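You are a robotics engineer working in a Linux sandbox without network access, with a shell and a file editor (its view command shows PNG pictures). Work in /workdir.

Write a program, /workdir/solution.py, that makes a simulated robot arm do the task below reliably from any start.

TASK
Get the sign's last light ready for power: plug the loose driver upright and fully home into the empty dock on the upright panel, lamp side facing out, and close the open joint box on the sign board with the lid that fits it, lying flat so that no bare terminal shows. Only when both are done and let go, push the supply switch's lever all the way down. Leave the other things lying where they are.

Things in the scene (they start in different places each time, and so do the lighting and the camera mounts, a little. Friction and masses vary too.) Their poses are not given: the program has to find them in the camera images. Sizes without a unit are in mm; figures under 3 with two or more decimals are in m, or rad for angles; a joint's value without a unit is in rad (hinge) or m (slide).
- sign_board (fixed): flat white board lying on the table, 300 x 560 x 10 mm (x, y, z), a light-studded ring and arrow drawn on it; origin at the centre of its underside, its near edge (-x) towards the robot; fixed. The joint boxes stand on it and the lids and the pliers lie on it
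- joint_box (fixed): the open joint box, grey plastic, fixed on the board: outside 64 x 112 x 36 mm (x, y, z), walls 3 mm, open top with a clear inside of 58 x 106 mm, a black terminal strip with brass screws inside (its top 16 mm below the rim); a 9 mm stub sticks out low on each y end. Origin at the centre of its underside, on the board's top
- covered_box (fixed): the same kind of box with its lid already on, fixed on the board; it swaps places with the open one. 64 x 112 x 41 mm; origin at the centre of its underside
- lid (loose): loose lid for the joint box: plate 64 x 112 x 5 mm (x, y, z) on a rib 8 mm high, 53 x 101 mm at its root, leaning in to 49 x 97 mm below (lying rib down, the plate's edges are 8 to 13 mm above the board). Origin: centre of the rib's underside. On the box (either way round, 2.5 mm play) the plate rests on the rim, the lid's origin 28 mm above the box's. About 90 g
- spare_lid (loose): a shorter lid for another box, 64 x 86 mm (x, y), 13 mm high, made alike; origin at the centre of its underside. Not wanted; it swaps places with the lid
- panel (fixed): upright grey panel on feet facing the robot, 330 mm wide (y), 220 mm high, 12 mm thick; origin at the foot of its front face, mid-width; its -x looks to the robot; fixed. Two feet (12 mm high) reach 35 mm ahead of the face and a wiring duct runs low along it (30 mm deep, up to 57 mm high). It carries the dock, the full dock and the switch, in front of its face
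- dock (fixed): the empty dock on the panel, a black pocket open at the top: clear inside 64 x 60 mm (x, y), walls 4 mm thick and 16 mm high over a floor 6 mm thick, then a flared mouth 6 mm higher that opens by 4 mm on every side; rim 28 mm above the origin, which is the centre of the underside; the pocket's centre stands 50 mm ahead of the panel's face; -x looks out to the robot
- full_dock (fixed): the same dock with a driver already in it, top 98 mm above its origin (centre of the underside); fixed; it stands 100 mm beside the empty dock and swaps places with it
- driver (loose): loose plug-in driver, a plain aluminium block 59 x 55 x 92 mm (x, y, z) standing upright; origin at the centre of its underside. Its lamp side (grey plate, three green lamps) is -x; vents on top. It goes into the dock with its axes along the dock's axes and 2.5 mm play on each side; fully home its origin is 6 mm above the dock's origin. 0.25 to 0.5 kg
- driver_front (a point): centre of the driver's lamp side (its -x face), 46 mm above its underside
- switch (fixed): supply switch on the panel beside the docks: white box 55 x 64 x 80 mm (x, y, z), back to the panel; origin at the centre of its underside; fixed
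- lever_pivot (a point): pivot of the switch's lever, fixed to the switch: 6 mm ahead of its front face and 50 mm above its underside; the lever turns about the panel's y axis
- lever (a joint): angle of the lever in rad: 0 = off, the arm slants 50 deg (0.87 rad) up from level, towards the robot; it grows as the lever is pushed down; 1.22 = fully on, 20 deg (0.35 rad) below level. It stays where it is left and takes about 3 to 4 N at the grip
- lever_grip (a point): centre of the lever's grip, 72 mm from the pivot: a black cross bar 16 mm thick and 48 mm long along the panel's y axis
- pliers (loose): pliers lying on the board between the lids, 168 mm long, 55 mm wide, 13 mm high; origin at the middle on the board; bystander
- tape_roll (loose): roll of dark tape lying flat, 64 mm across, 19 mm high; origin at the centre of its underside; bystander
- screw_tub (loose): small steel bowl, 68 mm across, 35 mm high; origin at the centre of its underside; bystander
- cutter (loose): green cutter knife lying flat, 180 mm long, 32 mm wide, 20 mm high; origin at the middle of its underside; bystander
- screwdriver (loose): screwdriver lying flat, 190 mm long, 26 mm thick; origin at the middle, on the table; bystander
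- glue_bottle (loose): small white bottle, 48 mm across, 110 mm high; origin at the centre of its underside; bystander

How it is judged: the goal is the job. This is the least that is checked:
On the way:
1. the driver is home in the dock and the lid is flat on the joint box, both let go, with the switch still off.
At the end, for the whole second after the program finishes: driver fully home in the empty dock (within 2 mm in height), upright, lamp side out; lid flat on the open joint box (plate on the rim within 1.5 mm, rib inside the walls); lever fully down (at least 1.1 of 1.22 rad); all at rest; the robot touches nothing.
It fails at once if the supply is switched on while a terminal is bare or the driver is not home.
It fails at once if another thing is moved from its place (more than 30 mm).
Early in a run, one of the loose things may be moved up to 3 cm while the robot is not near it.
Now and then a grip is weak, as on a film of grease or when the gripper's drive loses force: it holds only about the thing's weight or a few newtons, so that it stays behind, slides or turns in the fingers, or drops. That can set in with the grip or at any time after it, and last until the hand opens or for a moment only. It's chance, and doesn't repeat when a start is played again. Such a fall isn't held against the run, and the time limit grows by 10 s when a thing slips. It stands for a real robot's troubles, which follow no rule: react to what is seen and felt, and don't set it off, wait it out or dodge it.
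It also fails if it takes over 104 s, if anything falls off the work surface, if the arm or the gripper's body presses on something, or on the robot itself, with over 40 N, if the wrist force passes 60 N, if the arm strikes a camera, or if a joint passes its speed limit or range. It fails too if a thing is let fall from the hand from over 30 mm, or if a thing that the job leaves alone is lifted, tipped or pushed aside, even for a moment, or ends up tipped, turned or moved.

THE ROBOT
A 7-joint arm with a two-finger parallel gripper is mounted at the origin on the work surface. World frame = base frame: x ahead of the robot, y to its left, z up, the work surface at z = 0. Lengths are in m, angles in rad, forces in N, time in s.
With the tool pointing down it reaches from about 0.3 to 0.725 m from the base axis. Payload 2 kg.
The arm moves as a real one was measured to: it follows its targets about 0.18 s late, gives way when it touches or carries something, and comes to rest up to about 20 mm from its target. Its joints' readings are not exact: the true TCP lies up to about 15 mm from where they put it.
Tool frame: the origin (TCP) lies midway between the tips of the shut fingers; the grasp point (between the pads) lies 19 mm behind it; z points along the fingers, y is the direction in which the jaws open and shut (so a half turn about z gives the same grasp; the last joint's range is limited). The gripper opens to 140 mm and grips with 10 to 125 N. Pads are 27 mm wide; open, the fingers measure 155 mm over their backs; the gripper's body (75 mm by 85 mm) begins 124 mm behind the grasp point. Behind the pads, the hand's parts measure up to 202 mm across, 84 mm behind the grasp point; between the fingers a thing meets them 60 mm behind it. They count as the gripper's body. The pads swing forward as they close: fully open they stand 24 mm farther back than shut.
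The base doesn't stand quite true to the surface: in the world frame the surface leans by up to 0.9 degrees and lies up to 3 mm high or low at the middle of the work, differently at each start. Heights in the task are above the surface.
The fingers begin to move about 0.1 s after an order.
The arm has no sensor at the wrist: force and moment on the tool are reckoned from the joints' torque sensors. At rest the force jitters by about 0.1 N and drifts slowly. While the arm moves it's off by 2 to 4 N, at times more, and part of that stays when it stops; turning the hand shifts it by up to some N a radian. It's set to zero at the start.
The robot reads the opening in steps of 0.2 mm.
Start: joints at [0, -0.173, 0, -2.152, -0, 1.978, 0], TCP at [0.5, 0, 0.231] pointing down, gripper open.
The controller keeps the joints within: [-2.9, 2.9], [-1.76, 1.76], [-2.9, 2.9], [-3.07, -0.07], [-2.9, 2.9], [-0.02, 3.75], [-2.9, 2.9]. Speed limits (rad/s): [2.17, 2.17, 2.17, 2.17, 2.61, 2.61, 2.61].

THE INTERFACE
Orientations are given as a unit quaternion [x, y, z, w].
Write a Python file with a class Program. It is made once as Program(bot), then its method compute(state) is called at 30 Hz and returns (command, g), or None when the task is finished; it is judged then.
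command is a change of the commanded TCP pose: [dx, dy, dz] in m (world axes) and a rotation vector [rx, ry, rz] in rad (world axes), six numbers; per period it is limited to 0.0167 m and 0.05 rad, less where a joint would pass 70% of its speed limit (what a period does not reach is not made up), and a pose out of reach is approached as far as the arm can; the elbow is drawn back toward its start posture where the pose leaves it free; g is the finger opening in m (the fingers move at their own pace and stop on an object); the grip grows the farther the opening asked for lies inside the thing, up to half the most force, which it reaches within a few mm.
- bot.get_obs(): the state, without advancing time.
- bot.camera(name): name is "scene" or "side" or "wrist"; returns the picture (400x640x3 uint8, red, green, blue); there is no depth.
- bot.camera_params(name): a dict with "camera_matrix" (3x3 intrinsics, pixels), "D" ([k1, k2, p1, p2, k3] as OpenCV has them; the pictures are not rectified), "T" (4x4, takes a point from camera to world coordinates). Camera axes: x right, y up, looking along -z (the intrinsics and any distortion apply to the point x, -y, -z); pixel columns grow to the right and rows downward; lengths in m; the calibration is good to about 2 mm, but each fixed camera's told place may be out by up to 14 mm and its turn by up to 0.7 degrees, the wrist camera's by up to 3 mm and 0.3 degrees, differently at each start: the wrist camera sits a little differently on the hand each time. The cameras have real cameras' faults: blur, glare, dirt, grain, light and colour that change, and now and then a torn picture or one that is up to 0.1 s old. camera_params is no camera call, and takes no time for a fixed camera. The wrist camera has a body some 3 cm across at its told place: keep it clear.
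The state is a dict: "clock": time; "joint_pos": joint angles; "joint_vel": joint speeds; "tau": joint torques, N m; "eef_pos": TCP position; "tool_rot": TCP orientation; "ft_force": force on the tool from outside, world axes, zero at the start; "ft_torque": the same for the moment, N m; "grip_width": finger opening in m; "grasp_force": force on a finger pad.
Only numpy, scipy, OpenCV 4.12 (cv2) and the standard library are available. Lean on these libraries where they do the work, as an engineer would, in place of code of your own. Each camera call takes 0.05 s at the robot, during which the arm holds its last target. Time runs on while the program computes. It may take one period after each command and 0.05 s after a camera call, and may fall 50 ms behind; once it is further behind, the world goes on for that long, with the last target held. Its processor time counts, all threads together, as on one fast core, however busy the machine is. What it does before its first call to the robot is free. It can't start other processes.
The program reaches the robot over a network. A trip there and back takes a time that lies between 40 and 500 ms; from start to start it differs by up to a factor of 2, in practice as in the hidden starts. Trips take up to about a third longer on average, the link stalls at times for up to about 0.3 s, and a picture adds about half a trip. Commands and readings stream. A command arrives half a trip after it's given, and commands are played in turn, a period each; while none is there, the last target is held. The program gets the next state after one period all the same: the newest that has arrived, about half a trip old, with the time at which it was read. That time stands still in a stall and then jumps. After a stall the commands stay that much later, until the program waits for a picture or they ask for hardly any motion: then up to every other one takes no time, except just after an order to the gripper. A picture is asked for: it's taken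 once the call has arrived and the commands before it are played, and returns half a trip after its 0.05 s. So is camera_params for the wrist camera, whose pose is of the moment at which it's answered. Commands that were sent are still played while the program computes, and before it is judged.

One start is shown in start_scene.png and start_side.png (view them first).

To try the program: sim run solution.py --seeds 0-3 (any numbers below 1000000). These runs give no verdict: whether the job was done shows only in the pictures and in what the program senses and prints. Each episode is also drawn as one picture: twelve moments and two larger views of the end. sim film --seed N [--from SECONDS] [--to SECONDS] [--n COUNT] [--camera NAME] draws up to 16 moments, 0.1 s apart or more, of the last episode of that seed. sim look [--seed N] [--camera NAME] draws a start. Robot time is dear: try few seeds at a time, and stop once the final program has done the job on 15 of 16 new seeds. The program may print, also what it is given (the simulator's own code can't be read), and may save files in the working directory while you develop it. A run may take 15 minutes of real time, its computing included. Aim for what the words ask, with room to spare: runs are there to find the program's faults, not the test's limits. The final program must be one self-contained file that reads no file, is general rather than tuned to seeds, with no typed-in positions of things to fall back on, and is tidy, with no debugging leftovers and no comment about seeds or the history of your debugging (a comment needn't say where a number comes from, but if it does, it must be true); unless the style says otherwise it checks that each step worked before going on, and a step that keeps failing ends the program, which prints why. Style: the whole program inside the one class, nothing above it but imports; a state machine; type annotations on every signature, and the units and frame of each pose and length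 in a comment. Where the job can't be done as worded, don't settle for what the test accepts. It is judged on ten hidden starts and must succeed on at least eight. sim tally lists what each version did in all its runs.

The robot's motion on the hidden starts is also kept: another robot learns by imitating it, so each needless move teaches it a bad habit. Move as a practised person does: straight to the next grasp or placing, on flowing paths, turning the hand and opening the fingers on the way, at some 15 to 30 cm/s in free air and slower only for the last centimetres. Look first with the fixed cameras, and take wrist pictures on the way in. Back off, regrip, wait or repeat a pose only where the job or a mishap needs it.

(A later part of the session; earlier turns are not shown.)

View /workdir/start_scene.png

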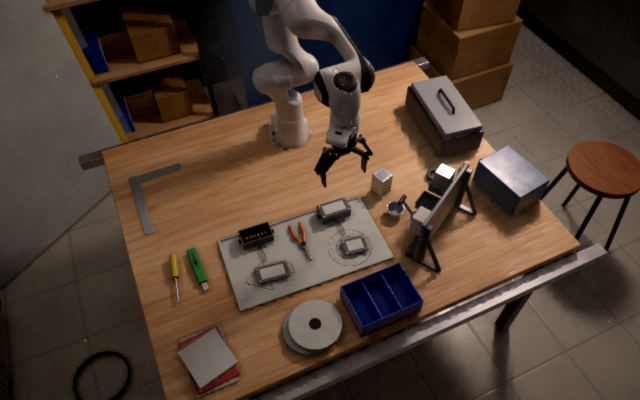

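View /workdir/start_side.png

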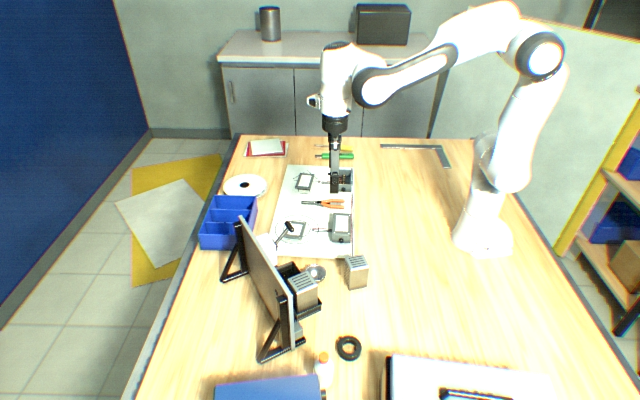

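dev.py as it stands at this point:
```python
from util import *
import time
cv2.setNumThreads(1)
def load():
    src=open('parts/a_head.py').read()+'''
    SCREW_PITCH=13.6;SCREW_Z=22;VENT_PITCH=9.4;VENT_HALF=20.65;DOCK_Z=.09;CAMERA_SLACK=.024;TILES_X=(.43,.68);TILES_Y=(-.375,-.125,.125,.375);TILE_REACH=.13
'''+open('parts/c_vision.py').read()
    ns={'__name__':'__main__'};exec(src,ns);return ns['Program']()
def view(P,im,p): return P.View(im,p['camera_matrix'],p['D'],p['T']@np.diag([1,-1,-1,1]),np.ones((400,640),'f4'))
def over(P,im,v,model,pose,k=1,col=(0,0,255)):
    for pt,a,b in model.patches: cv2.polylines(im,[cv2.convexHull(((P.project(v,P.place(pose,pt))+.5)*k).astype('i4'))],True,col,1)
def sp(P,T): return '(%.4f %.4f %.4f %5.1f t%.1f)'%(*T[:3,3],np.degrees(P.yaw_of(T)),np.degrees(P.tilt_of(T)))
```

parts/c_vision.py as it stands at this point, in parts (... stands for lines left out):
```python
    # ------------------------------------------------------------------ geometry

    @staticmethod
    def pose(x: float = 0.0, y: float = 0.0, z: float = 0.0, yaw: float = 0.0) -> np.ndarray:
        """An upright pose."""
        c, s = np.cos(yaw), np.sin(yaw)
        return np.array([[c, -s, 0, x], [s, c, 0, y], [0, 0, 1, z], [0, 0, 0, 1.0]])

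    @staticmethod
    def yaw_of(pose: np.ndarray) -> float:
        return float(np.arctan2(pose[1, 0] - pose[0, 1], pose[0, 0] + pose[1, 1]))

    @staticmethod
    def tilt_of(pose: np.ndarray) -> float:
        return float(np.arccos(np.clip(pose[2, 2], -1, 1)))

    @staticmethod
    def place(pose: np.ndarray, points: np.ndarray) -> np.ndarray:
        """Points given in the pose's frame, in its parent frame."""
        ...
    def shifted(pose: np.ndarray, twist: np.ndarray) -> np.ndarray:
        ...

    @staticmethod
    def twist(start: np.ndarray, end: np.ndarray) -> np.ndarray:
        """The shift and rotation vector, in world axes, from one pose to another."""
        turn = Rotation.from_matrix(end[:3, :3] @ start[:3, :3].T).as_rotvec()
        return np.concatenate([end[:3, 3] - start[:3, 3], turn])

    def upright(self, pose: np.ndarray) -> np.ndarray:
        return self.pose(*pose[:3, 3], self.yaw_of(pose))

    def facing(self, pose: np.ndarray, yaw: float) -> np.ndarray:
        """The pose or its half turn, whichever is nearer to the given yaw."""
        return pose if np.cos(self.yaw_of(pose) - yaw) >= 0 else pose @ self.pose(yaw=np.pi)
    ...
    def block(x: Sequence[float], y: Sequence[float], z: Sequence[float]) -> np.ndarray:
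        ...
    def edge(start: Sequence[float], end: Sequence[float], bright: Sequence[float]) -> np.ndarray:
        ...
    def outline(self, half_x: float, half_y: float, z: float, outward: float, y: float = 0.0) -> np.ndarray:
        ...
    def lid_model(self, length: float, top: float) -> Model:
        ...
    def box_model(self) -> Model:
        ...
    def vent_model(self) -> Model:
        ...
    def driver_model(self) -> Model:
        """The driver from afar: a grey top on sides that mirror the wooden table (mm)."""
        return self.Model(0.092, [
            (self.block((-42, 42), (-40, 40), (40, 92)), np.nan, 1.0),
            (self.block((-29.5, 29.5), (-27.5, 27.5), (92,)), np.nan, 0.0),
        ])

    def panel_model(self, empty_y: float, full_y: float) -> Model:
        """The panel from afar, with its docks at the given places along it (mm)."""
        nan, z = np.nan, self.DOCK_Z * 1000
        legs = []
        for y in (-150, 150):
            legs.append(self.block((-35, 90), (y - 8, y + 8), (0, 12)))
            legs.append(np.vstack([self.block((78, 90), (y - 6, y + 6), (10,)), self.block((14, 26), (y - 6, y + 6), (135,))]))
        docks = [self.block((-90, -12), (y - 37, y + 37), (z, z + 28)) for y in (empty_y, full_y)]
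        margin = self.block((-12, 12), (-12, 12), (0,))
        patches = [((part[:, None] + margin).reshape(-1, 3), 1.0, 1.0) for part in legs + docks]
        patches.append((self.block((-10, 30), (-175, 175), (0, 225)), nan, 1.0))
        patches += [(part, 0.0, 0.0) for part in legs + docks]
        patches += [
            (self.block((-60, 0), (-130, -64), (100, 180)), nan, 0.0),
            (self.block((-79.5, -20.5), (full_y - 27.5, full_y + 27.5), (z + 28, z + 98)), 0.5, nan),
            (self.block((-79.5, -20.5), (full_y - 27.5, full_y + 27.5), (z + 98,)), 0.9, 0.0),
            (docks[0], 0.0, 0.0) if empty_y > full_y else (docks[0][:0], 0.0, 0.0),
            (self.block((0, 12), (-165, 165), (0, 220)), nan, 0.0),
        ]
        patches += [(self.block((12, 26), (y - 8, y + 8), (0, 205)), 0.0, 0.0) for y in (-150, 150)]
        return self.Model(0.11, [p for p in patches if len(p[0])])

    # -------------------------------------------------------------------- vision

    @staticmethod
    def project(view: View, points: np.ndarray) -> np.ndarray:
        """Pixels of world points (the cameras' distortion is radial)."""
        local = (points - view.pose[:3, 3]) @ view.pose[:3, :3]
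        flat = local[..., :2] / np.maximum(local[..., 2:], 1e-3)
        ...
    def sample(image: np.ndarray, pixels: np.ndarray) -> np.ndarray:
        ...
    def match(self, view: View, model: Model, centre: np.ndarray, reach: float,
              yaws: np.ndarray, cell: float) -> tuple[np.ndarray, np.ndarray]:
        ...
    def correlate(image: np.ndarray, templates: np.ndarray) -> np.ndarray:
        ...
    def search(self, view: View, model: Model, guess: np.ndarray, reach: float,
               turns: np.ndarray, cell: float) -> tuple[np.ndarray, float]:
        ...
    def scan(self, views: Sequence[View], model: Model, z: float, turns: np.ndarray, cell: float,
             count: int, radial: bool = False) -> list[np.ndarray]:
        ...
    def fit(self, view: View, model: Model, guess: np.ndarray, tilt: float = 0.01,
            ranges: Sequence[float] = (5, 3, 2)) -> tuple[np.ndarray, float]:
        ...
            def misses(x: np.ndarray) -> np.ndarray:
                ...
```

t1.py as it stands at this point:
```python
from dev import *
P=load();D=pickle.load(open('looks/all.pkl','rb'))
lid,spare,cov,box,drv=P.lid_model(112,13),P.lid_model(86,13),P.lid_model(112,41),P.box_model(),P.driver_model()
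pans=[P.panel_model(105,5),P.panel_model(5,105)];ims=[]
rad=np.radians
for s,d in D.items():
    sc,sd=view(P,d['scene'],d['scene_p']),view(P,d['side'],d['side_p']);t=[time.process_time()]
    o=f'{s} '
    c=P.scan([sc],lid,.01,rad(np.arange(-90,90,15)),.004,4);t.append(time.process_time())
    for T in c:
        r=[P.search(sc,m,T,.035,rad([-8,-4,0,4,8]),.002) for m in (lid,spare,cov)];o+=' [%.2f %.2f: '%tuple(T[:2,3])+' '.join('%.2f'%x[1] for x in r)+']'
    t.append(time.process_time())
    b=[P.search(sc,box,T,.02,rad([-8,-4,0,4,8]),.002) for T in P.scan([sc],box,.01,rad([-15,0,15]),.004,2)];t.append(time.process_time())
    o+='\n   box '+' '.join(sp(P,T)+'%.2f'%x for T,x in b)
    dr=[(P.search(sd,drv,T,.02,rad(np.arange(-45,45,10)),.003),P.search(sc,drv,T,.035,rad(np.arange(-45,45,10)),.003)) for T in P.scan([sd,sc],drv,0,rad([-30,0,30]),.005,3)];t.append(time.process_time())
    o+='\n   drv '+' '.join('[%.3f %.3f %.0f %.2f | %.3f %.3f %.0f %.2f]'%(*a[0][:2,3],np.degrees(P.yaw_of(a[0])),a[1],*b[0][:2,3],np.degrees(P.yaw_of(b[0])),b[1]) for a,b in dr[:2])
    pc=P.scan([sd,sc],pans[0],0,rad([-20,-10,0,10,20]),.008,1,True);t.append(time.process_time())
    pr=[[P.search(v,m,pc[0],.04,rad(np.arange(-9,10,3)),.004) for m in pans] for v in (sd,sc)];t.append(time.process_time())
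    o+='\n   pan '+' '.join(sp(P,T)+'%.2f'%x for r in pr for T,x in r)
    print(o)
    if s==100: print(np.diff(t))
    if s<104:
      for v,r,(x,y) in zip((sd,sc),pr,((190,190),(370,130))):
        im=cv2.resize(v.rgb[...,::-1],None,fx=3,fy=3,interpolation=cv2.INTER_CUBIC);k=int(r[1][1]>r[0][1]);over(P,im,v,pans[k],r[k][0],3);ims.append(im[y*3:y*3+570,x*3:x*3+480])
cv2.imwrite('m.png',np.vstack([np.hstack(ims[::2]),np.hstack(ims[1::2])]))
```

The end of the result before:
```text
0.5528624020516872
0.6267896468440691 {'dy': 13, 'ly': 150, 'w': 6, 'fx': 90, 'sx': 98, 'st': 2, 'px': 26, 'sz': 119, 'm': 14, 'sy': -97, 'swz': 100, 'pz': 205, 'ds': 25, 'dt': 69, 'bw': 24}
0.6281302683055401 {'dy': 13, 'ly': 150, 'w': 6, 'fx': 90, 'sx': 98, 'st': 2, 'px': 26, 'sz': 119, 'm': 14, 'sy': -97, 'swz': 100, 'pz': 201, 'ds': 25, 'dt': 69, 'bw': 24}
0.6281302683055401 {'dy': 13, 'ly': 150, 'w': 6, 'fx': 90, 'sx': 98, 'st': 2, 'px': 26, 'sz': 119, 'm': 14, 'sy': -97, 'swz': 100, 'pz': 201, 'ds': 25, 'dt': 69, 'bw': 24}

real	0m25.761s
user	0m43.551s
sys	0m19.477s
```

```bash
cd /workdir; python3 - <<'E'
s=open('parts/c_vision.py').read()
a=s.index("    def panel_model(");b=s.index("    # -------------------------------------------------------------------- vision")
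s=s[:a]+'''    def panel_model(self, side: int) -> Model:
        """The panel from afar (mm); `side` is 1 if the empty dock is left of the full one, else -1."""
        z, full = 1000 * self.DOCK_Z, 1000 * (self.DOCKS_Y - side * self.DOCK_SPACING / 2)
        docks = [self.block((-88, -12), (y - 36, y + 36), (z, z + 28)) for y in (full, full + 1000 * side * self.DOCK_SPACING)]
        feet, struts, posts = [], [], []
        for y in ((-156, -144), (144, 156)):
            feet.append(self.block((-35, 90), y, (0, 12)))
            struts.append(np.vstack([self.block((93, 97), y, (10,)), self.block((22, 26), y, (120,))]))
            posts.append(self.block((12, 26), y, (0, 202)))
        margin = self.block((-14, 14), (-14, 14), (0,))
        driver = ((-79.5, -20.5), (full - 27.5, full + 27.5))
        layers = [
            ([(part[:, None] + margin).reshape(-1, 3) for part in feet + struts + docks], 1.0),
            (feet + docks, 0.0),
            ([self.block((-55, 0), (-129, -65), (100, 180))], np.nan),
            ([self.block(*driver, (z + 28, z + 98))], 0.5),
            ([self.block(*driver, (z + 98,))], 1.2),
            ([self.block((0, 12), (-165, 165), (0, 220))], np.nan),
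            (struts + posts, 0.0),
        ]
        return self.Model(0.11, [(part, shade, np.nan) for parts, shade in layers for part in parts])

    def board_model(self) -> Model:
        """The white board on the wooden table (mm)."""
        return self.Model(0.01, [
            (self.block((-175, 175), (-305, 305), (10,)), np.nan, 1.0),
            (self.block((-150, 150), (-280, 280), (10,)), np.nan, 0.0),
        ])

'''+s[b:]
a=s.index("    def scan(");b=s.index("    def fit(")
s=s[:a]+'''    def scan(self, views: Sequence[View], model: Model, areas: Iterable[np.ndarray], reach: float, turns: np.ndarray,
             cell: float, allowed: Callable[[np.ndarray], bool]) -> list[np.ndarray]:
        """The three likeliest allowed poses within `reach` and the given turns of the areas' poses.

        Poses are as the first view has them; further views only add their votes.
        """
        slack = np.ones((2 * round(self.CAMERA_SLACK / cell) + 1,) * 2, np.uint8)
        found = []
        for area in areas:
            maps = [self.match(view, model, area[:3, 3], reach, self.yaw_of(area) + turns, cell) for view in views]
            scores = maps[0][0] + sum(cv2.dilate(other, slack) for other, _ in maps[1:])
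            for row, column in np.argwhere(scores == cv2.dilate(scores, slack)):
                shift = (np.array([column, row, len(scores) // 2]) - len(scores) // 2) * cell
                found.append((scores[row, column], self.pose(*(area[:3, 3] + shift), maps[0][1][row, column])))
        poses = []
        for _, pose in sorted(found, key=lambda item: -item[0]):
            if len(poses) < 3 and allowed(pose) and all(self.gap(pose, other) > 0.06 for other in poses):
                poses.append(pose)
        return poses

'''+s[b:]
s=s.replace('''    def upright(self''','''    @staticmethod
    def gap(first: np.ndarray, second: np.ndarray) -> float:
        """Level distance between two poses."""
        return float(np.linalg.norm(first[:2, 3] - second[:2, 3]))

    def upright(self''')
open('parts/c_vision.py','w').write(s)
s=open('dev.py').read().replace("DOCK_Z=.09;","DOCK_Z=.09;DOCKS_Y=.06;DOCK_SPACING=.1;");open('dev.py','w').write(s)
E
cat > t1.py <<'E'
from dev import *
from multiprocessing import Pool
P=load();D=pickle.load(open('looks/all.pkl','rb'))
lid,spare,box,drv=P.lid_model(112,13),P.lid_model(86,13),P.box_model(),P.driver_model()
pans=[P.panel_model(1),P.panel_model(-1)];ims=[]
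rad=np.radians
def one(s):
    d=D[s]
    sc,sd=view(P,d['scene'],d['scene_p']),view(P,d['side'],d['side_p']);t=[time.process_time()]
    B,bs=P.search(sc,P.board_model(),P.pose(.5,0,0),.36,rad([-12,-6,0,6,12]),.012);t.append(time.process_time())
    on=lambda T,m=0:bool(np.all(np.abs((np.linalg.inv(B)@T)[:2,3])<(.15+m,.28+m)))
    halves=[B@P.pose(0,y,.01) for y in (-.13,.13)]
    o=f'{s} B %.2f '%bs
    c=P.scan([sc],lid,halves,.13,rad(np.arange(-90,90,15)),.004,on);t.append(time.process_time())
    for T in c:
        r=[P.search(sc,m,T,.015,rad([-5,0,5]),.003) for m in (lid,spare)];o+=' [%.2f %.2f: '%tuple(T[:2,3])+' '.join('%.2f'%x[1] for x in r)+']'
    t.append(time.process_time())
    b=[P.search(sc,box,T,.009,rad([-4,0,4]),.003) for T in P.scan([sc],box,halves,.13,rad([0]),.004,on)[:2]];t.append(time.process_time())
    o+=' box '+' '.join('%.2f %.2f:%.2f'%(*T[:2,3],x) for T,x in b)
    areas=[P.pose(.6*np.cos(a),.6*np.sin(a),0,a) for a in rad([-45,-15,15,45])]
    pc=P.scan([sc,sd],pans[0],[a@P.pose(.08) for a in areas],.18,rad(np.arange(-18,19,6)),.01,lambda T:np.hypot(*T[:2,3])<.8 and not on(T));t.append(time.process_time())
    o+='\n   pan '
    for T in pc[:2]:
      pr=[[P.search(v,m,T,.03,rad(np.arange(-6,7,3)),.005) for m in pans] for v in (sd,sc)]
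      o+=' '.join('(%.3f %.3f %.0f %.2f %.2f)'%(*r[0][0][:2,3],np.degrees(P.yaw_of(r[0][0])),r[0][1],r[1][1]) for r in pr)+' ; '
    t.append(time.process_time())
    dr=[(P.search(sd,drv,T,.03,rad(np.arange(-30,46,15)),.004),P.search(sc,drv,T,.015,rad(np.arange(-30,46,15)),.004)) for T in P.scan([sc,sd],drv,[a@P.pose(-.1) for a in areas],.18,rad([-30,0,30]),.007,lambda T:np.hypot(*T[:2,3])<.73 and not on(T))];t.append(time.process_time())
    o+=' drv '+' '.join('[%.2f %.2f %.0f %.2f | %.0f %.2f]'%(*a[0][:2,3],np.degrees(P.yaw_of(a[0])),a[1],np.degrees(P.yaw_of(b[0])),b[1]) for a,b in dr[:2])
    if s in(100,110): o+='\n'+str(np.diff(t))
    return o
with Pool(3) as pool: print('\n'.join(pool.map(one,list(D))))
E
OMP_NUM_THREADS=1 python3 t1.py > t1.txt; grep '^\[' t1.txt; grep '^1' t1.txt | head -24;  grep drv t1.txt
```

```text
[0.012  0.0476 0.0195 0.018  0.0999 0.0946 0.0675]
[0.0081 0.022  0.0123 0.0105 0.076  0.065  0.0447]
100 B 0.80  [0.64 -0.02: 0.72 0.58] [0.62 -0.34: 0.46 0.72] [0.45 -0.32: 0.44 0.30] box 0.49 -0.02:0.77 0.51 -0.34:0.54
101 B 0.86  [0.61 -0.32: 0.80 0.63] [0.62 -0.01: 0.51 0.75] [0.44 -0.02: 0.44 0.33] box 0.48 -0.33:0.80 0.50 -0.07:0.52
102 B 0.85  [0.60 -0.03: 0.80 0.62] [0.60 -0.30: 0.48 0.80] [0.44 -0.02: 0.41 0.33] box 0.46 -0.33:0.83 0.62 -0.32:0.52
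103 B 0.82  [0.59 -0.02: 0.74 0.55] [0.44 -0.34: 0.50 0.41] [0.63 -0.36: 0.52 0.74] box 0.46 -0.04:0.84 0.64 -0.36:0.51
104 B 0.81  [0.62 -0.35: 0.77 0.61] [0.62 -0.01: 0.53 0.79] [0.45 -0.31: 0.42 0.30] box 0.47 -0.02:0.85 0.51 -0.33:0.49
105 B 0.82  [0.62 -0.01: 0.73 0.57] [0.44 -0.01: 0.47 0.37] [0.61 -0.33: 0.49 0.76] box 0.47 -0.32:0.82 0.49 -0.06:0.50
106 B 0.86  [0.62 -0.04: 0.78 0.62] [0.44 -0.35: 0.48 0.38] [0.62 -0.35: 0.47 0.79] box 0.48 -0.05:0.81 0.50 -0.32:0.45
107 B 0.85  [0.62 -0.33: 0.69 0.51] [0.62 -0.03: 0.47 0.69] [0.44 -0.03: 0.40 0.29] box 0.47 -0.33:0.82 0.50 -0.07:0.62
108 B 0.85  [0.61 -0.31: 0.80 0.59] [0.62 -0.01: 0.54 0.77] [0.67 -0.43: 0.40 0.39] box 0.46 -0.32:0.84 0.50 -0.07:0.47
109 B 0.80  [0.61 -0.31: 0.77 0.59] [0.61 -0.01: 0.52 0.75] [0.44 -0.31: 0.45 0.33] box 0.47 -0.02:0.83 0.62 -0.03:0.47
110 B 0.81  [0.63 -0.02: 0.76 0.60] [0.62 -0.32: 0.47 0.76] [0.44 -0.33: 0.43 0.33] box 0.46 -0.03:0.84 0.50 -0.34:0.47
111 B 0.86  [0.61 -0.35: 0.78 0.64] [0.43 -0.34: 0.48 0.36] [0.61 -0.02: 0.49 0.75] box 0.46 -0.04:0.85 0.49 -0.35:0.49
112 B 0.77  [0.61 -0.31: 0.72 0.57] [0.62 -0.01: 0.46 0.67] [0.43 -0.31: 0.45 0.33] box 0.45 -0.02:0.84 0.48 -0.32:0.50
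113 B 0.80  [0.62 -0.05: 0.75 0.58] [0.43 -0.02: 0.47 0.35] [0.60 -0.35: 0.47 0.72] box 0.45 -0.33:0.84 0.62 -0.36:0.47
114 B 0.79  [0.62 -0.35: 0.71 0.55] [0.45 -0.34: 0.46 0.36] [0.60 -0.00: 0.49 0.65] box 0.46 -0.03:0.74 0.65 -0.02:0.44
115 B 0.79  [0.62 -0.01: 0.79 0.65] [0.43 -0.02: 0.48 0.36] [0.62 -0.33: 0.49 0.75] box 0.47 -0.33:0.86 0.48 -0.07:0.45
116 B 0.76  [0.63 -0.34: 0.74 0.58] [0.60 0.00: 0.54 0.77] [0.42 -0.01: 0.48 0.37] box 0.46 -0.32:0.83 0.48 -0.05:0.47
117 B 0.86  [0.63 -0.33: 0.76 0.56] [0.45 -0.03: 0.43 0.32] [0.62 -0.03: 0.48 0.71] box 0.46 -0.34:0.82 0.66 -0.05:0.48
118 B 0.82  [0.62 -0.33: 0.76 0.62] [0.63 0.00: 0.49 0.74] [0.45 -0.01: 0.43 0.34] box 0.46 -0.31:0.84 0.50 -0.07:0.49
119 B 0.80  [0.62 -0.04: 0.68 0.53] [0.62 -0.32: 0.46 0.73] [0.45 -0.31: 0.44 0.29] box 0.48 -0.03:0.81 0.51 -0.32:0.56
120 B 0.87  [0.62 -0.34: 0.72 0.57] [0.62 -0.05: 0.56 0.72] [0.46 -0.34: 0.42 0.35] box 0.47 -0.04:0.82 0.52 -0.33:0.47
121 B 0.84  [0.62 -0.32: 0.79 0.63] [0.61 -0.02: 0.49 0.73] [0.45 -0.03: 0.44 0.33] box 0.46 -0.34:0.84 0.50 -0.07:0.54
122 B 0.84  [0.63 -0.05: 0.77 0.59] [0.45 -0.33: 0.53 0.41] [0.61 -0.32: 0.49 0.78] box 0.48 -0.03:0.86 0.50 -0.34:0.48
123 B 0.71  [0.61 -0.33: 0.77 0.59] [0.62 -0.03: 0.53 0.71] [0.44 -0.03: 0.50 0.39] box 0.46 -0.34:0.83 0.50 -0.07:0.44
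   pan (0.677 0.301 27 0.65 0.57) (0.697 0.306 27 0.59 0.37) ; (0.732 0.231 36 0.45 0.38) (0.757 0.211 27 0.42 0.38) ;  drv [0.41 0.29 15 0.88 | 15 0.83] [0.56 0.15 15 0.44 | 45 0.81]
   pan (0.682 0.306 27 0.55 0.45) (0.682 0.301 24 0.58 0.32) ; (0.406 -0.606 -33 0.48 0.49) (0.451 -0.651 -33 0.44 0.47) ;  drv [0.42 0.22 0 0.81 | 0 0.90] [0.56 0.15 15 0.56 | 45 0.84]
   pan (0.672 0.291 27 0.67 0.72) (0.687 0.291 30 0.52 0.71) ; (0.486 -0.606 -45 0.49 0.49) (0.516 -0.651 -33 0.43 0.49) ;  drv [0.39 0.21 15 0.75 | 15 0.88] [0.61 0.16 90 0.49 | 90 0.85]
   pan (0.617 0.276 3 0.28 0.30) (0.642 0.256 -0 0.49 0.38) ; (0.311 -0.541 -39 0.32 0.32) (0.271 -0.511 -33 0.41 0.42) ;  drv [0.40 0.21 45 0.85 | 45 0.89] [0.60 0.15 15 0.60 | -30 0.77]
   pan (0.687 0.311 21 0.44 0.39) (0.672 0.286 21 0.42 0.63) ; (0.441 -0.606 -45 0.49 0.49) (0.466 -0.641 -33 0.46 0.50) ;  drv [0.40 0.29 0 0.61 | 15 0.88] [0.61 0.16 90 0.26 | 45 0.83]
   pan (0.667 0.296 27 0.81 0.59) (0.682 0.306 27 0.72 0.51) ; (0.471 -0.591 -45 0.57 0.57) (0.516 -0.651 -36 0.44 0.46) ;  drv [0.42 0.28 0 0.59 | 15 0.89] [0.56 0.15 90 0.49 | 90 0.86]
   pan (0.657 0.291 30 0.74 0.48) (0.667 0.306 33 0.71 0.47) ; (0.391 -0.596 -45 0.45 0.45) (0.426 -0.646 -33 0.36 0.35) ;  drv [0.43 0.20 0 0.83 | 0 0.87] [0.55 0.13 15 0.55 | 0 0.84]
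   pan (0.682 0.301 27 0.65 0.53) (0.697 0.306 24 0.61 0.37) ; (0.356 0.681 27 0.29 0.34) (0.351 0.636 24 0.38 0.01) ;  drv [0.42 0.24 15 0.80 | 15 0.92] [0.57 0.14 15 0.44 | 45 0.87]
   pan (0.677 0.296 27 0.81 0.54) (0.692 0.306 27 0.75 0.46) ; (0.476 -0.601 -45 0.47 0.47) (0.466 -0.646 -33 0.42 0.49) ;  drv [0.41 0.25 15 0.83 | 30 0.87] [0.63 0.20 15 0.45 | 90 0.86]
   pan (0.607 0.256 -0 0.39 0.18) (0.642 0.251 3 0.54 0.38) ; (0.391 -0.521 -33 0.30 0.33) (0.346 -0.491 -21 0.49 0.50) ;  drv [0.41 0.26 15 0.81 | 15 0.89] [0.60 0.16 90 0.50 | 45 0.81]
   pan (0.667 0.296 27 0.66 0.49) (0.682 0.301 27 0.63 0.42) ; (0.541 -0.541 -69 0.60 0.60) (0.561 -0.591 -69 0.38 0.27) ;  drv [0.43 0.21 30 0.68 | 45 0.75] [0.56 0.15 15 0.55 | 0 0.85]
   pan (0.687 0.311 21 0.43 0.36) (0.682 0.286 18 0.45 0.63) ; (0.316 -0.541 -39 0.33 0.35) (0.311 -0.501 -27 0.42 0.42) ;  drv [0.41 0.31 15 0.85 | 30 0.86] [0.61 0.16 90 0.58 | 90 0.85]
   pan (0.672 0.301 27 0.60 0.66) (0.677 0.301 27 0.45 0.72) ; (0.481 -0.596 -45 0.51 0.51) (0.496 -0.651 -33 0.46 0.46) ;  drv [0.46 0.31 0 0.83 | 15 0.88] [0.61 0.15 90 0.48 | 45 0.86]
   pan (0.667 0.301 27 0.78 0.58) (0.682 0.301 27 0.67 0.44) ; (0.807 0.036 27 0.46 0.47) (0.822 0.036 27 0.52 0.48) ;  drv [0.40 0.24 30 0.85 | 30 0.88] [0.55 0.15 15 0.56 | 60 0.79]
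   pan (0.672 0.301 24 0.69 0.44) (0.682 0.306 24 0.65 0.47) ; (0.446 -0.601 -45 0.52 0.52) (0.491 -0.661 -33 0.38 0.43) ;  drv [0.41 0.28 0 0.80 | 0 0.82] [0.45 0.51 90 0.64 | 30 0.56]
   pan (0.642 0.286 15 0.31 0.43) (0.662 0.286 15 0.44 0.64) ; (0.456 -0.601 -45 0.46 0.46) (0.466 -0.626 -45 0.41 0.44) ;  drv [0.40 0.23 15 0.86 | 15 0.87] [0.60 0.15 90 0.57 | 45 0.72]
   pan (0.637 0.286 18 0.48 0.19) (0.662 0.291 21 0.63 0.52) ; (0.381 -0.306 -33 0.28 0.27) (0.351 -0.306 -21 0.50 0.53) ;  drv [0.40 0.24 30 0.81 | 45 0.87] [0.60 0.17 30 0.50 | 45 0.78]
   pan (0.652 0.291 15 0.33 0.40) (0.667 0.286 15 0.46 0.61) ; (0.471 -0.616 -42 0.50 0.50) (0.451 -0.646 -33 0.45 0.46) ;  drv [0.40 0.29 30 0.85 | 30 0.87] [0.60 0.15 90 0.58 | 45 0.85]
   pan (0.677 0.306 21 0.45 0.45) (0.662 0.296 15 0.45 0.62) ; (0.466 -0.611 -45 0.54 0.54) (0.491 -0.656 -33 0.46 0.44) ;  drv [0.45 0.26 0 0.87 | 0 0.76] [0.60 0.17 0 0.48 | 0 0.85]
   pan (0.672 0.306 33 0.74 0.60) (0.692 0.306 30 0.61 0.43) ; (0.737 0.221 21 0.36 0.42) (0.772 0.221 33 0.41 0.29) ;  drv [0.40 0.22 0 0.82 | 0 0.92] [0.58 0.15 15 0.45 | 0 0.87]
   pan (0.662 0.301 30 0.80 0.59) (0.692 0.306 30 0.72 0.43) ; (0.446 -0.606 -45 0.52 0.52) (0.476 -0.641 -36 0.44 0.49) ;  drv [0.41 0.26 45 0.83 | 45 0.88] [0.56 0.14 15 0.53 | 90 0.84]
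   pan (0.456 -0.611 -45 0.48 0.48) (0.451 -0.656 -33 0.41 0.44) ; (0.677 0.311 27 0.51 0.62) (0.692 0.301 24 0.44 0.69) ;  drv [0.43 0.31 0 0.90 | 0 0.88] [0.60 0.16 15 0.57 | 0 0.84]
   pan (0.677 0.301 21 0.46 0.55) (0.667 0.261 12 0.43 0.65) ; (0.501 -0.616 -45 0.50 0.50) (0.491 -0.646 -33 0.38 0.47) ;  drv [0.41 0.23 0 0.85 | 0 0.83] [0.61 0.15 90 0.61 | 45 0.78]
   pan (0.667 0.301 27 0.39 0.20) (0.652 0.291 24 0.37 0.40) ; (0.451 -0.611 -45 0.50 0.50) (0.471 -0.636 -42 0.37 0.43) ;  drv [0.41 0.28 0 0.79 | 15 0.67] [0.43 0.48 45 0.71 | 0 0.63]
   pan (0.622 0.276 12 0.35 0.36) (0.647 0.291 15 0.47 0.57) ; (0.311 -0.271 -30 0.31 0.42) (0.351 -0.271 -21 0.43 0.44) ;  drv [0.44 0.22 0 0.70 | 15 0.83] [0.58 0.16 90 0.45 | 45 0.80]
   pan (0.662 0.306 27 0.44 0.52) (0.652 0.301 21 0.40 0.57) ; (0.411 -0.551 -69 0.53 0.53) (0.436 -0.581 -69 0.41 0.29) ;  drv [0.40 0.23 0 0.85 | 0 0.87] [0.60 0.14 15 0.52 | 0 0.88]
   pan (0.667 0.296 30 0.68 0.58) (0.687 0.301 30 0.68 0.42) ; (0.712 0.201 27 0.40 0.32) (0.757 0.201 27 0.40 0.33) ;  drv [0.40 0.24 30 0.74 | 30 0.89] [0.55 0.15 15 0.47 | 45 0.84]
   pan (0.667 0.301 27 0.73 0.39) (0.682 0.306 27 0.69 0.54) ; (0.607 0.236 15 0.38 0.17) (0.582 0.251 6 0.36 0.29) ;  drv [0.41 0.21 15 0.85 | 15 0.78] [0.44 0.49 105 0.62 | 75 0.62]
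   pan (0.667 0.296 27 0.74 0.53) (0.677 0.301 27 0.60 0.25) ; (0.607 0.261 -3 0.42 0.20) (0.602 0.266 -9 0.45 0.34) ;  drv [0.44 0.18 30 0.75 | 45 0.70] [0.56 0.14 15 0.46 | 0 0.63]
   pan (0.672 0.301 27 0.55 0.56) (0.692 0.291 27 0.47 0.69) ; (0.707 0.226 27 0.35 0.32) (0.747 0.186 27 0.42 0.15) ;  drv [0.40 0.27 15 0.83 | 0 0.88] [0.61 0.16 15 0.55 | 90 0.86]
   pan (0.672 0.296 30 0.76 0.60) (0.682 0.291 30 0.68 0.41) ; (0.461 -0.576 -33 0.39 0.39) (0.496 -0.606 -21 0.41 0.42) ;  drv [0.40 0.23 0 0.83 | 0 0.76] [0.46 0.15 -15 0.59 | 0 0.61]
   pan (0.662 0.266 27 0.44 0.21) (0.682 0.306 27 0.63 0.47) ; (0.376 -0.486 -33 0.25 0.28) (0.371 -0.501 -21 0.40 0.46) ;  drv [0.41 0.22 0 0.80 | 15 0.85] [0.61 0.14 -45 0.48 | 0 0.86]
   pan (0.672 0.296 27 0.77 0.51) (0.687 0.301 24 0.71 0.47) ; (0.476 -0.591 -45 0.50 0.50) (0.466 -0.626 -42 0.40 0.44) ;  drv [0.43 0.23 45 0.81 | 45 0.86] [0.57 0.15 15 0.50 | 45 0.81]
   pan (0.692 0.261 33 0.63 0.42) (0.692 0.296 30 0.66 0.46) ; (0.476 -0.601 -42 0.49 0.49) (0.511 -0.661 -33 0.43 0.47) ;  drv [0.42 0.24 45 0.82 | 45 0.90] [0.58 0.14 15 0.45 | 0 0.85]
   pan (0.667 0.306 30 0.74 0.44) (0.687 0.311 30 0.72 0.46) ; (0.812 0.036 27 0.44 0.37) (0.827 0.036 24 0.47 0.26) ;  drv [0.40 0.28 0 0.85 | 0 0.84] [0.45 0.50 90 0.68 | 15 0.57]
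   pan (0.677 0.301 27 0.70 0.40) (0.687 0.311 27 0.73 0.53) ; (0.466 -0.606 -45 0.54 0.54) (0.501 -0.651 -33 0.38 0.41) ;  drv [0.45 0.27 30 0.87 | 30 0.88] [0.57 0.14 15 0.54 | 0 0.85]
   pan (0.667 0.301 27 0.75 0.55) (0.687 0.306 27 0.54 0.32) ; (0.491 -0.616 -45 0.49 0.49) (0.451 -0.656 -33 0.41 0.44) ;  drv [0.41 0.30 15 0.79 | 15 0.89] [0.56 0.14 0 0.43 | 0 0.85]
   pan (0.597 0.256 3 0.34 0.22) (0.617 0.286 6 0.51 0.44) ; (0.657 0.276 39 0.56 0.67) (0.687 0.291 33 0.48 0.64) ;  drv [0.43 0.31 0 0.78 | 0 0.81] [0.56 0.13 90 0.54 | 30 0.75]
   pan (0.677 0.306 27 0.69 0.57) (0.697 0.306 27 0.66 0.46) ; (0.451 -0.606 -45 0.52 0.52) (0.461 -0.656 -33 0.38 0.42) ;  drv [0.42 0.29 30 0.78 | 30 0.80] [0.59 0.16 15 0.39 | 0 0.74]
   pan (0.682 0.306 33 0.80 0.59) (0.697 0.311 30 0.64 0.33) ; (0.471 -0.611 -45 0.53 0.53) (0.471 -0.651 -42 0.40 0.41) ;  drv [0.41 0.22 45 0.88 | 45 0.89] [0.59 0.15 15 0.50 | 45 0.85]
   pan (0.607 0.256 15 0.29 0.20) (0.642 0.291 15 0.49 0.48) ; (0.361 -0.536 -33 0.18 0.20) (0.301 -0.516 -21 0.46 0.48) ;  drv [0.42 0.23 30 0.80 | 30 0.87] [0.56 0.14 15 0.52 | 0 0.82]
   pan (0.456 -0.591 -45 0.55 0.55) (0.481 -0.651 -33 0.50 0.48) ; (0.692 0.261 30 0.49 0.55) (0.687 0.296 27 0.50 0.70) ;  drv [0.42 0.18 30 0.80 | 30 0.87] [0.61 0.14 0 0.58 | -45 0.82]
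   pan (0.401 -0.526 -33 0.35 0.37) (0.351 -0.516 -27 0.38 0.40) ; (0.356 -0.561 -63 0.58 0.58) (0.351 -0.591 -69 0.30 0.19) ;  drv [0.43 0.23 30 0.81 | 45 0.80] [0.63 0.15 15 0.58 | 45 0.66]
   pan (0.672 0.306 30 0.58 0.67) (0.687 0.306 27 0.31 0.47) ; (0.491 -0.586 -57 0.44 0.44) (0.466 -0.581 -69 0.41 0.31) ;  drv [0.39 0.18 75 0.56 | 90 0.52] [0.61 0.16 15 0.33 | 0 0.70]
   pan (0.642 0.291 21 0.29 0.41) (0.647 0.296 15 0.43 0.52) ; (0.376 -0.401 -45 0.41 0.41) (0.386 -0.421 -33 0.41 0.41) ;  drv [0.43 0.27 15 0.82 | 15 0.83] [0.57 0.14 15 0.57 | 45 0.78]
   pan (0.672 0.301 27 0.76 0.47) (0.692 0.311 27 0.78 0.58) ; (0.466 -0.601 -42 0.47 0.47) (0.461 -0.651 -33 0.37 0.41) ;  drv [0.40 0.24 45 0.80 | 45 0.89] [0.57 0.15 15 0.52 | 45 0.83]
   pan (0.667 0.296 33 0.77 0.51) (0.687 0.296 33 0.68 0.37) ; (0.527 0.276 27 0.26 0.08) (0.537 0.286 33 0.38 0.14) ;  drv [0.41 0.23 30 0.87 | 30 0.74] [0.23 -0.51 -90 0.74 | -90 0.42]
   pan (0.446 -0.601 -45 0.49 0.49) (0.461 -0.641 -33 0.40 0.42) ; (0.667 0.301 27 0.39 0.60) (0.672 0.296 27 0.39 0.58) ;  drv [0.44 0.30 15 0.81 | 15 0.83] [0.61 0.16 90 0.54 | 15 0.77]
```

```bash
cd /workdir; cat > t3.py <<'E'
from dev import *
from multiprocessing import Pool
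P=load();D=pickle.load(open('looks/all.pkl','rb'))
pans={k:P.panel_model(k) for k in (1,-1)}
rad=np.radians
def one(s):
    d=D[s]
    sc,sd=view(P,d['scene'],d['scene_p']),view(P,d['side'],d['side_p']);t=time.process_time()
    B,bs=P.search(sc,P.board_model(),P.pose(.5,0,0),.36,rad([-12,-6,0,6,12]),.012)
    on=lambda T,m=0:bool(np.all(np.abs((np.linalg.inv(B)@T)[:2,3])<(.15+m,.28+m)))
    areas=[P.pose(yaw=a)@P.pose(.68) for a in rad(np.arange(-48,49,16))];res=[]
    for k,m in pans.items():
      for T in P.scan([sc],m,areas,.1,rad(np.arange(-15,16,5)),.008,lambda T:np.hypot(*T[:2,3])<.8 and not on(T))[:2]:
        a=P.search(sc,m,T,.02,rad(np.arange(-6,7,2)),.004);b=P.search(sd,m,a[0],.045,rad([-2,0,2]),.005);res.append((a[1]+b[1],k,a,b))
    res.sort(key=lambda r:-r[0]);r=res[0];far=max([x[0] for x in res if P.gap(x[2][0],r[2][0])>.06]+[0]);oth=max(x[0] for x in res if x[1]!=r[1])
    return '%d %2d %.2f oth %.2f far %.2f sc %.3f %.3f %.0f %.2f sd %.3f %.3f %.2f t%.2f'%(s,r[1],r[0],oth,far,*r[2][0][:2,3],np.degrees(P.yaw_of(r[2][0])),r[2][1],*r[3][0][:2,3],r[3][1],time.process_time()-t)
with Pool(3) as pool: print('\n'.join(pool.map(one,list(D))))
E
OMP_NUM_THREADS=1 python3 t3.py
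cat > t4.py <<'E'
from dev import *
P=load();rad=np.radians
def loc(v,m,g,reach,turns,cell):
    t=time.process_time();T,s=P.search(v,m,g,reach,rad(turns),cell);t1=time.process_time();T2,sh=P.fit(v,m,T);return T2,'%s %.2f -> %s %.2f  %.2f+%.2fs'%(sp(P,T),s,sp(P,T2),sh,t1-t,time.process_time()-t1)
for n in range(3):
    V=[view(P,*x) for x in wpics(n)];print('run',n)
    for i in (1,2): print('drv',i,loc(V[i],P.vent_model(),P.pose(.43,.24,0,.4),.07,np.arange(-40,41,5),.0012)[1])
    for i in (2,3,4): print('full',i,loc(V[i],P.vent_model(),P.pose(.615,.32,.096,.47),.07,np.arange(-10,11,5),.0012)[1])
    for i in ((0,6) if n!=1 else (7,)): print('box',i,loc(V[i],P.box_model(),P.pose(.46,-.03 if n!=1 else -.33,.01,0),.05,np.arange(-10,11,5),.002)[1])
    for i in ((0,4,5) if n==0 else (7,8)): print('lid',i,loc(V[i],P.lid_model(112,13),P.pose(.61,-.03 if n==0 else -.33,.01,0),.05,np.arange(-20,21,5),.002)[1])
E
OMP_NUM_THREADS=1 python3 t4.py
```

```text
100  1 1.15 oth 0.75 far 0.75 sc 0.693 0.300 23 0.57 sd 0.673 0.300 0.58 t0.31
101  1 1.03 oth 0.92 far 0.92 sc 0.681 0.300 22 0.59 sd 0.656 0.295 0.44 t0.27
102 -1 1.47 oth 1.25 far 0.88 sc 0.689 0.292 29 0.74 sd 0.669 0.292 0.73 t0.26
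103 -1 1.42 oth 0.93 far 0.93 sc 0.681 0.296 24 0.75 sd 0.671 0.296 0.67 t0.24
104 -1 1.45 oth 0.89 far 0.93 sc 0.686 0.295 27 0.69 sd 0.671 0.295 0.76 t0.31
105  1 1.53 oth 1.11 far 0.79 sc 0.681 0.304 27 0.72 sd 0.666 0.294 0.80 t0.27
106  1 1.54 oth 1.03 far 1.03 sc 0.669 0.304 32 0.78 sd 0.659 0.289 0.77 t0.27
107  1 1.23 oth 0.87 far 0.87 sc 0.693 0.308 23 0.58 sd 0.683 0.303 0.65 t0.28
108  1 1.58 oth 0.88 far 0.88 sc 0.693 0.304 29 0.76 sd 0.678 0.299 0.81 t0.26
109 -1 1.48 oth 0.96 far 0.96 sc 0.677 0.300 29 0.76 sd 0.667 0.295 0.72 t0.21
110  1 1.38 oth 0.67 far 0.79 sc 0.682 0.303 27 0.61 sd 0.667 0.293 0.77 t0.22
111 -1 1.23 oth 0.88 far 0.82 sc 0.698 0.299 22 0.65 sd 0.678 0.309 0.58 t0.21
112 -1 1.38 oth 1.08 far 0.75 sc 0.677 0.300 29 0.71 sd 0.672 0.305 0.67 t0.25
113  1 1.48 oth 1.06 far 0.94 sc 0.681 0.304 29 0.69 sd 0.666 0.299 0.79 t0.24
114  1 1.33 oth 0.89 far 0.62 sc 0.681 0.304 24 0.66 sd 0.671 0.304 0.67 t0.30
115 -1 1.52 oth 1.16 far 0.89 sc 0.681 0.292 24 0.75 sd 0.666 0.292 0.77 t0.26
116  1 1.58 oth 1.07 far 0.89 sc 0.673 0.300 27 0.80 sd 0.663 0.290 0.78 t0.24
117 -1 1.45 oth 0.87 far 0.87 sc 0.685 0.292 24 0.74 sd 0.675 0.297 0.71 t0.23
118 -1 1.37 oth 0.83 far 0.83 sc 0.681 0.304 26 0.72 sd 0.676 0.304 0.65 t0.22
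119  1 1.39 oth 0.93 far 0.93 sc 0.693 0.304 32 0.65 sd 0.673 0.304 0.74 t0.26
120  1 1.48 oth 0.87 far 0.87 sc 0.693 0.304 28 0.67 sd 0.663 0.299 0.81 t0.28
121 -1 1.35 oth 0.74 far 0.74 sc 0.689 0.304 23 0.69 sd 0.674 0.309 0.66 t0.25
122 -1 1.45 oth 1.07 far 0.76 sc 0.690 0.299 22 0.68 sd 0.675 0.304 0.77 t0.22
123  1 1.14 oth 0.83 far 0.76 sc 0.673 0.300 32 0.52 sd 0.663 0.290 0.61 t0.22
124 -1 1.36 oth 0.79 far 0.81 sc 0.685 0.296 29 0.65 sd 0.670 0.291 0.71 t0.26
125 -1 1.43 oth 1.18 far 0.93 sc 0.677 0.308 32 0.71 sd 0.657 0.298 0.71 t0.26
126  1 1.25 oth 0.97 far 0.97 sc 0.686 0.295 27 0.62 sd 0.666 0.295 0.63 t0.25
127  1 1.50 oth 1.00 far 0.95 sc 0.685 0.304 29 0.73 sd 0.665 0.299 0.77 t0.25
128  1 1.32 oth 0.79 far 0.79 sc 0.677 0.300 27 0.58 sd 0.667 0.295 0.75 t0.27
129 -1 1.30 oth 0.79 far 0.79 sc 0.690 0.295 28 0.69 sd 0.670 0.300 0.61 t0.27
130  1 1.51 oth 1.06 far 0.84 sc 0.681 0.292 29 0.72 sd 0.671 0.297 0.79 t0.26
131  1 1.40 oth 0.93 far 0.93 sc 0.681 0.308 31 0.74 sd 0.666 0.268 0.66 t0.21
132  1 1.54 oth 0.99 far 0.89 sc 0.685 0.304 25 0.74 sd 0.670 0.299 0.81 t0.21
133  1 1.11 oth 0.81 far 0.81 sc 0.682 0.283 25 0.57 sd 0.687 0.253 0.54 t0.25
134  1 1.53 oth 0.88 far 0.88 sc 0.685 0.312 29 0.75 sd 0.670 0.307 0.78 t0.26
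135  1 1.33 oth 0.82 far 0.77 sc 0.685 0.308 23 0.62 sd 0.680 0.308 0.71 t0.28
136  1 0.95 oth 0.73 far 0.73 sc 0.677 0.296 17 0.51 sd 0.687 0.311 0.43 t0.26
137 -1 1.37 oth 1.07 far 0.83 sc 0.685 0.292 32 0.67 sd 0.670 0.287 0.70 t0.26
138  1 1.24 oth 0.64 far 0.74 sc 0.693 0.308 23 0.61 sd 0.673 0.308 0.63 t0.25
139  1 1.04 oth 0.70 far 0.70 sc 0.685 0.300 22 0.56 sd 0.660 0.300 0.48 t0.27
140 -1 1.36 oth 0.81 far 0.91 sc 0.681 0.300 29 0.77 sd 0.666 0.295 0.59 t0.27
141 -1 1.31 oth 0.92 far 0.92 sc 0.689 0.296 27 0.72 sd 0.679 0.261 0.59 t0.27
142 -1 0.87 oth 0.82 far 0.82 sc 0.657 0.352 17 0.51 sd 0.647 0.307 0.36 t0.28
143 -1 0.90 oth 0.67 far 0.85 sc 0.673 0.300 18 0.48 sd 0.683 0.315 0.42 t0.27
144 -1 1.46 oth 0.80 far 0.80 sc 0.689 0.304 31 0.74 sd 0.669 0.294 0.72 t0.28
145  1 1.24 oth 0.87 far 0.87 sc 0.689 0.308 23 0.61 sd 0.674 0.303 0.63 t0.28
146  1 1.04 oth 0.88 far 0.88 sc 0.674 0.283 25 0.58 sd 0.644 0.288 0.47 t0.28
147 -1 1.45 oth 1.01 far 0.97 sc 0.681 0.300 30 0.71 sd 0.666 0.295 0.74 t0.30
run 0
drv 1 (0.4108 0.2196 0.0000  17.9 t0.0) 0.75 -> (0.4113 0.2197 -0.0049  19.6 t0.3) 1.00  0.06+0.06s
drv 2 (0.4084 0.2184 0.0000  17.9 t0.0) 0.62 -> (0.4065 0.2172 -0.0081  19.3 t0.0) 1.00  0.05+0.05s
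full 2 (0.6402 0.2684 0.0960  31.9 t0.0) 0.32 -> (0.6409 0.2702 0.0981  30.6 t1.1) 0.83  0.02+0.06s
full 3 (0.6366 0.2660 0.0960  31.9 t0.0) 0.31 -> (0.6372 0.2664 0.0979  29.9 t0.4) 0.83  0.02+0.06s
full 4 (0.5634 0.3236 0.0960  31.9 t0.0) 0.30 -> (0.5634 0.3236 0.0960  31.9 t0.0) 0.00  0.02+0.01s
box 0 (0.4540 -0.0340 0.0100   0.0 t0.0) 0.65 -> (0.4569 -0.0315 0.0118  -2.1 t0.2) 0.69  0.01+0.06s
box 6 (0.4540 -0.0300 0.0100   0.0 t0.0) 0.70 -> (0.4572 -0.0287 0.0126  -2.0 t2.3) 0.69  0.01+0.05s
lid 0 (0.6200 -0.0320 0.0100  -5.0 t0.0) 0.62 -> (0.6228 -0.0300 0.0091  -6.2 t0.8) 0.63  0.02+0.06s
lid 4 (0.6160 -0.0300 0.0100 -10.0 t0.0) 0.61 -> (0.6192 -0.0305 0.0093  -6.3 t0.7) 0.59  0.02+0.06s
lid 5 (0.6180 -0.0260 0.0100  -5.0 t0.0) 0.56 -> (0.6197 -0.0245 0.0110  -5.8 t1.0) 0.64  0.01+0.05s
run 1
drv 1 (0.4108 0.2364 0.0000   7.9 t0.0) 0.78 -> (0.4123 0.2367 -0.0054   6.3 t0.7) 1.00  0.06+0.07s
drv 2 (0.4288 0.2268 0.0000   7.9 t0.0) 0.73 -> (0.4265 0.2257 -0.0072   5.9 t0.2) 1.00  0.06+0.06s
full 2 (0.6342 0.2816 0.0960  26.9 t0.0) 0.72 -> (0.6372 0.2831 0.0966  27.0 t1.6) 1.00  0.03+0.08s
full 3 (0.6126 0.3416 0.0960  21.9 t0.0) 0.30 -> (0.6146 0.3407 0.0872  19.1 t0.4) 0.19  0.03+0.09s
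full 4 (0.6630 0.3128 0.0960  26.9 t0.0) 0.27 -> (0.6630 0.3128 0.0960  26.9 t0.0) 0.00  0.03+0.02s
box 7 (0.4620 -0.3340 0.0100  -5.0 t0.0) 0.77 -> (0.4619 -0.3403 0.0118  -4.3 t12.0) 0.56  0.01+0.08s
lid 7 (0.6220 -0.3260 0.0100  15.0 t0.0) 0.69 -> (0.6211 -0.3256 0.0148  13.4 t2.0) 0.70  0.02+0.07s
lid 8 (0.6200 -0.3260 0.0100  15.0 t0.0) 0.69 -> (0.6200 -0.3255 0.0144  13.5 t1.4) 0.69  0.02+0.07s
run 2
drv 1 (0.4000 0.2940 0.0000  37.9 t0.0) 0.62 -> (0.4016 0.2944 0.0011  35.5 t0.3) 0.88  0.06+0.05s
drv 2 (0.4276 0.2808 0.0000  32.9 t0.0) 0.71 -> (0.4272 0.2809 -0.0030  35.2 t0.1) 1.00  0.04+0.05s
full 2 (0.5946 0.3716 0.0960  26.9 t0.0) 0.77 -> (0.5943 0.3696 0.1000  25.0 t1.0) 1.00  0.02+0.05s
full 3 (0.5910 0.3692 0.0960  26.9 t0.0) 0.69 -> (0.5910 0.3685 0.1007  24.9 t0.6) 0.88  0.02+0.05s
full 4 (0.5898 0.3728 0.0960  26.9 t0.0) 0.80 -> (0.5920 0.3732 0.0952  25.0 t0.7) 1.00  0.02+0.05s
box 0 (0.4680 -0.0420 0.0100   0.0 t0.0) 0.69 -> (0.4688 -0.0441 0.0084  -1.4 t5.5) 0.61  0.01+0.06s
box 6 (0.4660 -0.0380 0.0100   0.0 t0.0) 0.73 -> (0.4669 -0.0373 0.0129  -1.5 t2.0) 0.63  0.01+0.07s
lid 7 (0.6260 -0.3380 0.0100 -15.0 t0.0) 0.64 -> (0.6216 -0.3360 0.0182 -16.7 t1.3) 0.63  0.01+0.06s
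lid 8 (0.6260 -0.3360 0.0100 -15.0 t0.0) 0.54 -> (0.6208 -0.3353 0.0189 -16.7 t0.8) 0.61  0.02+0.10s
```

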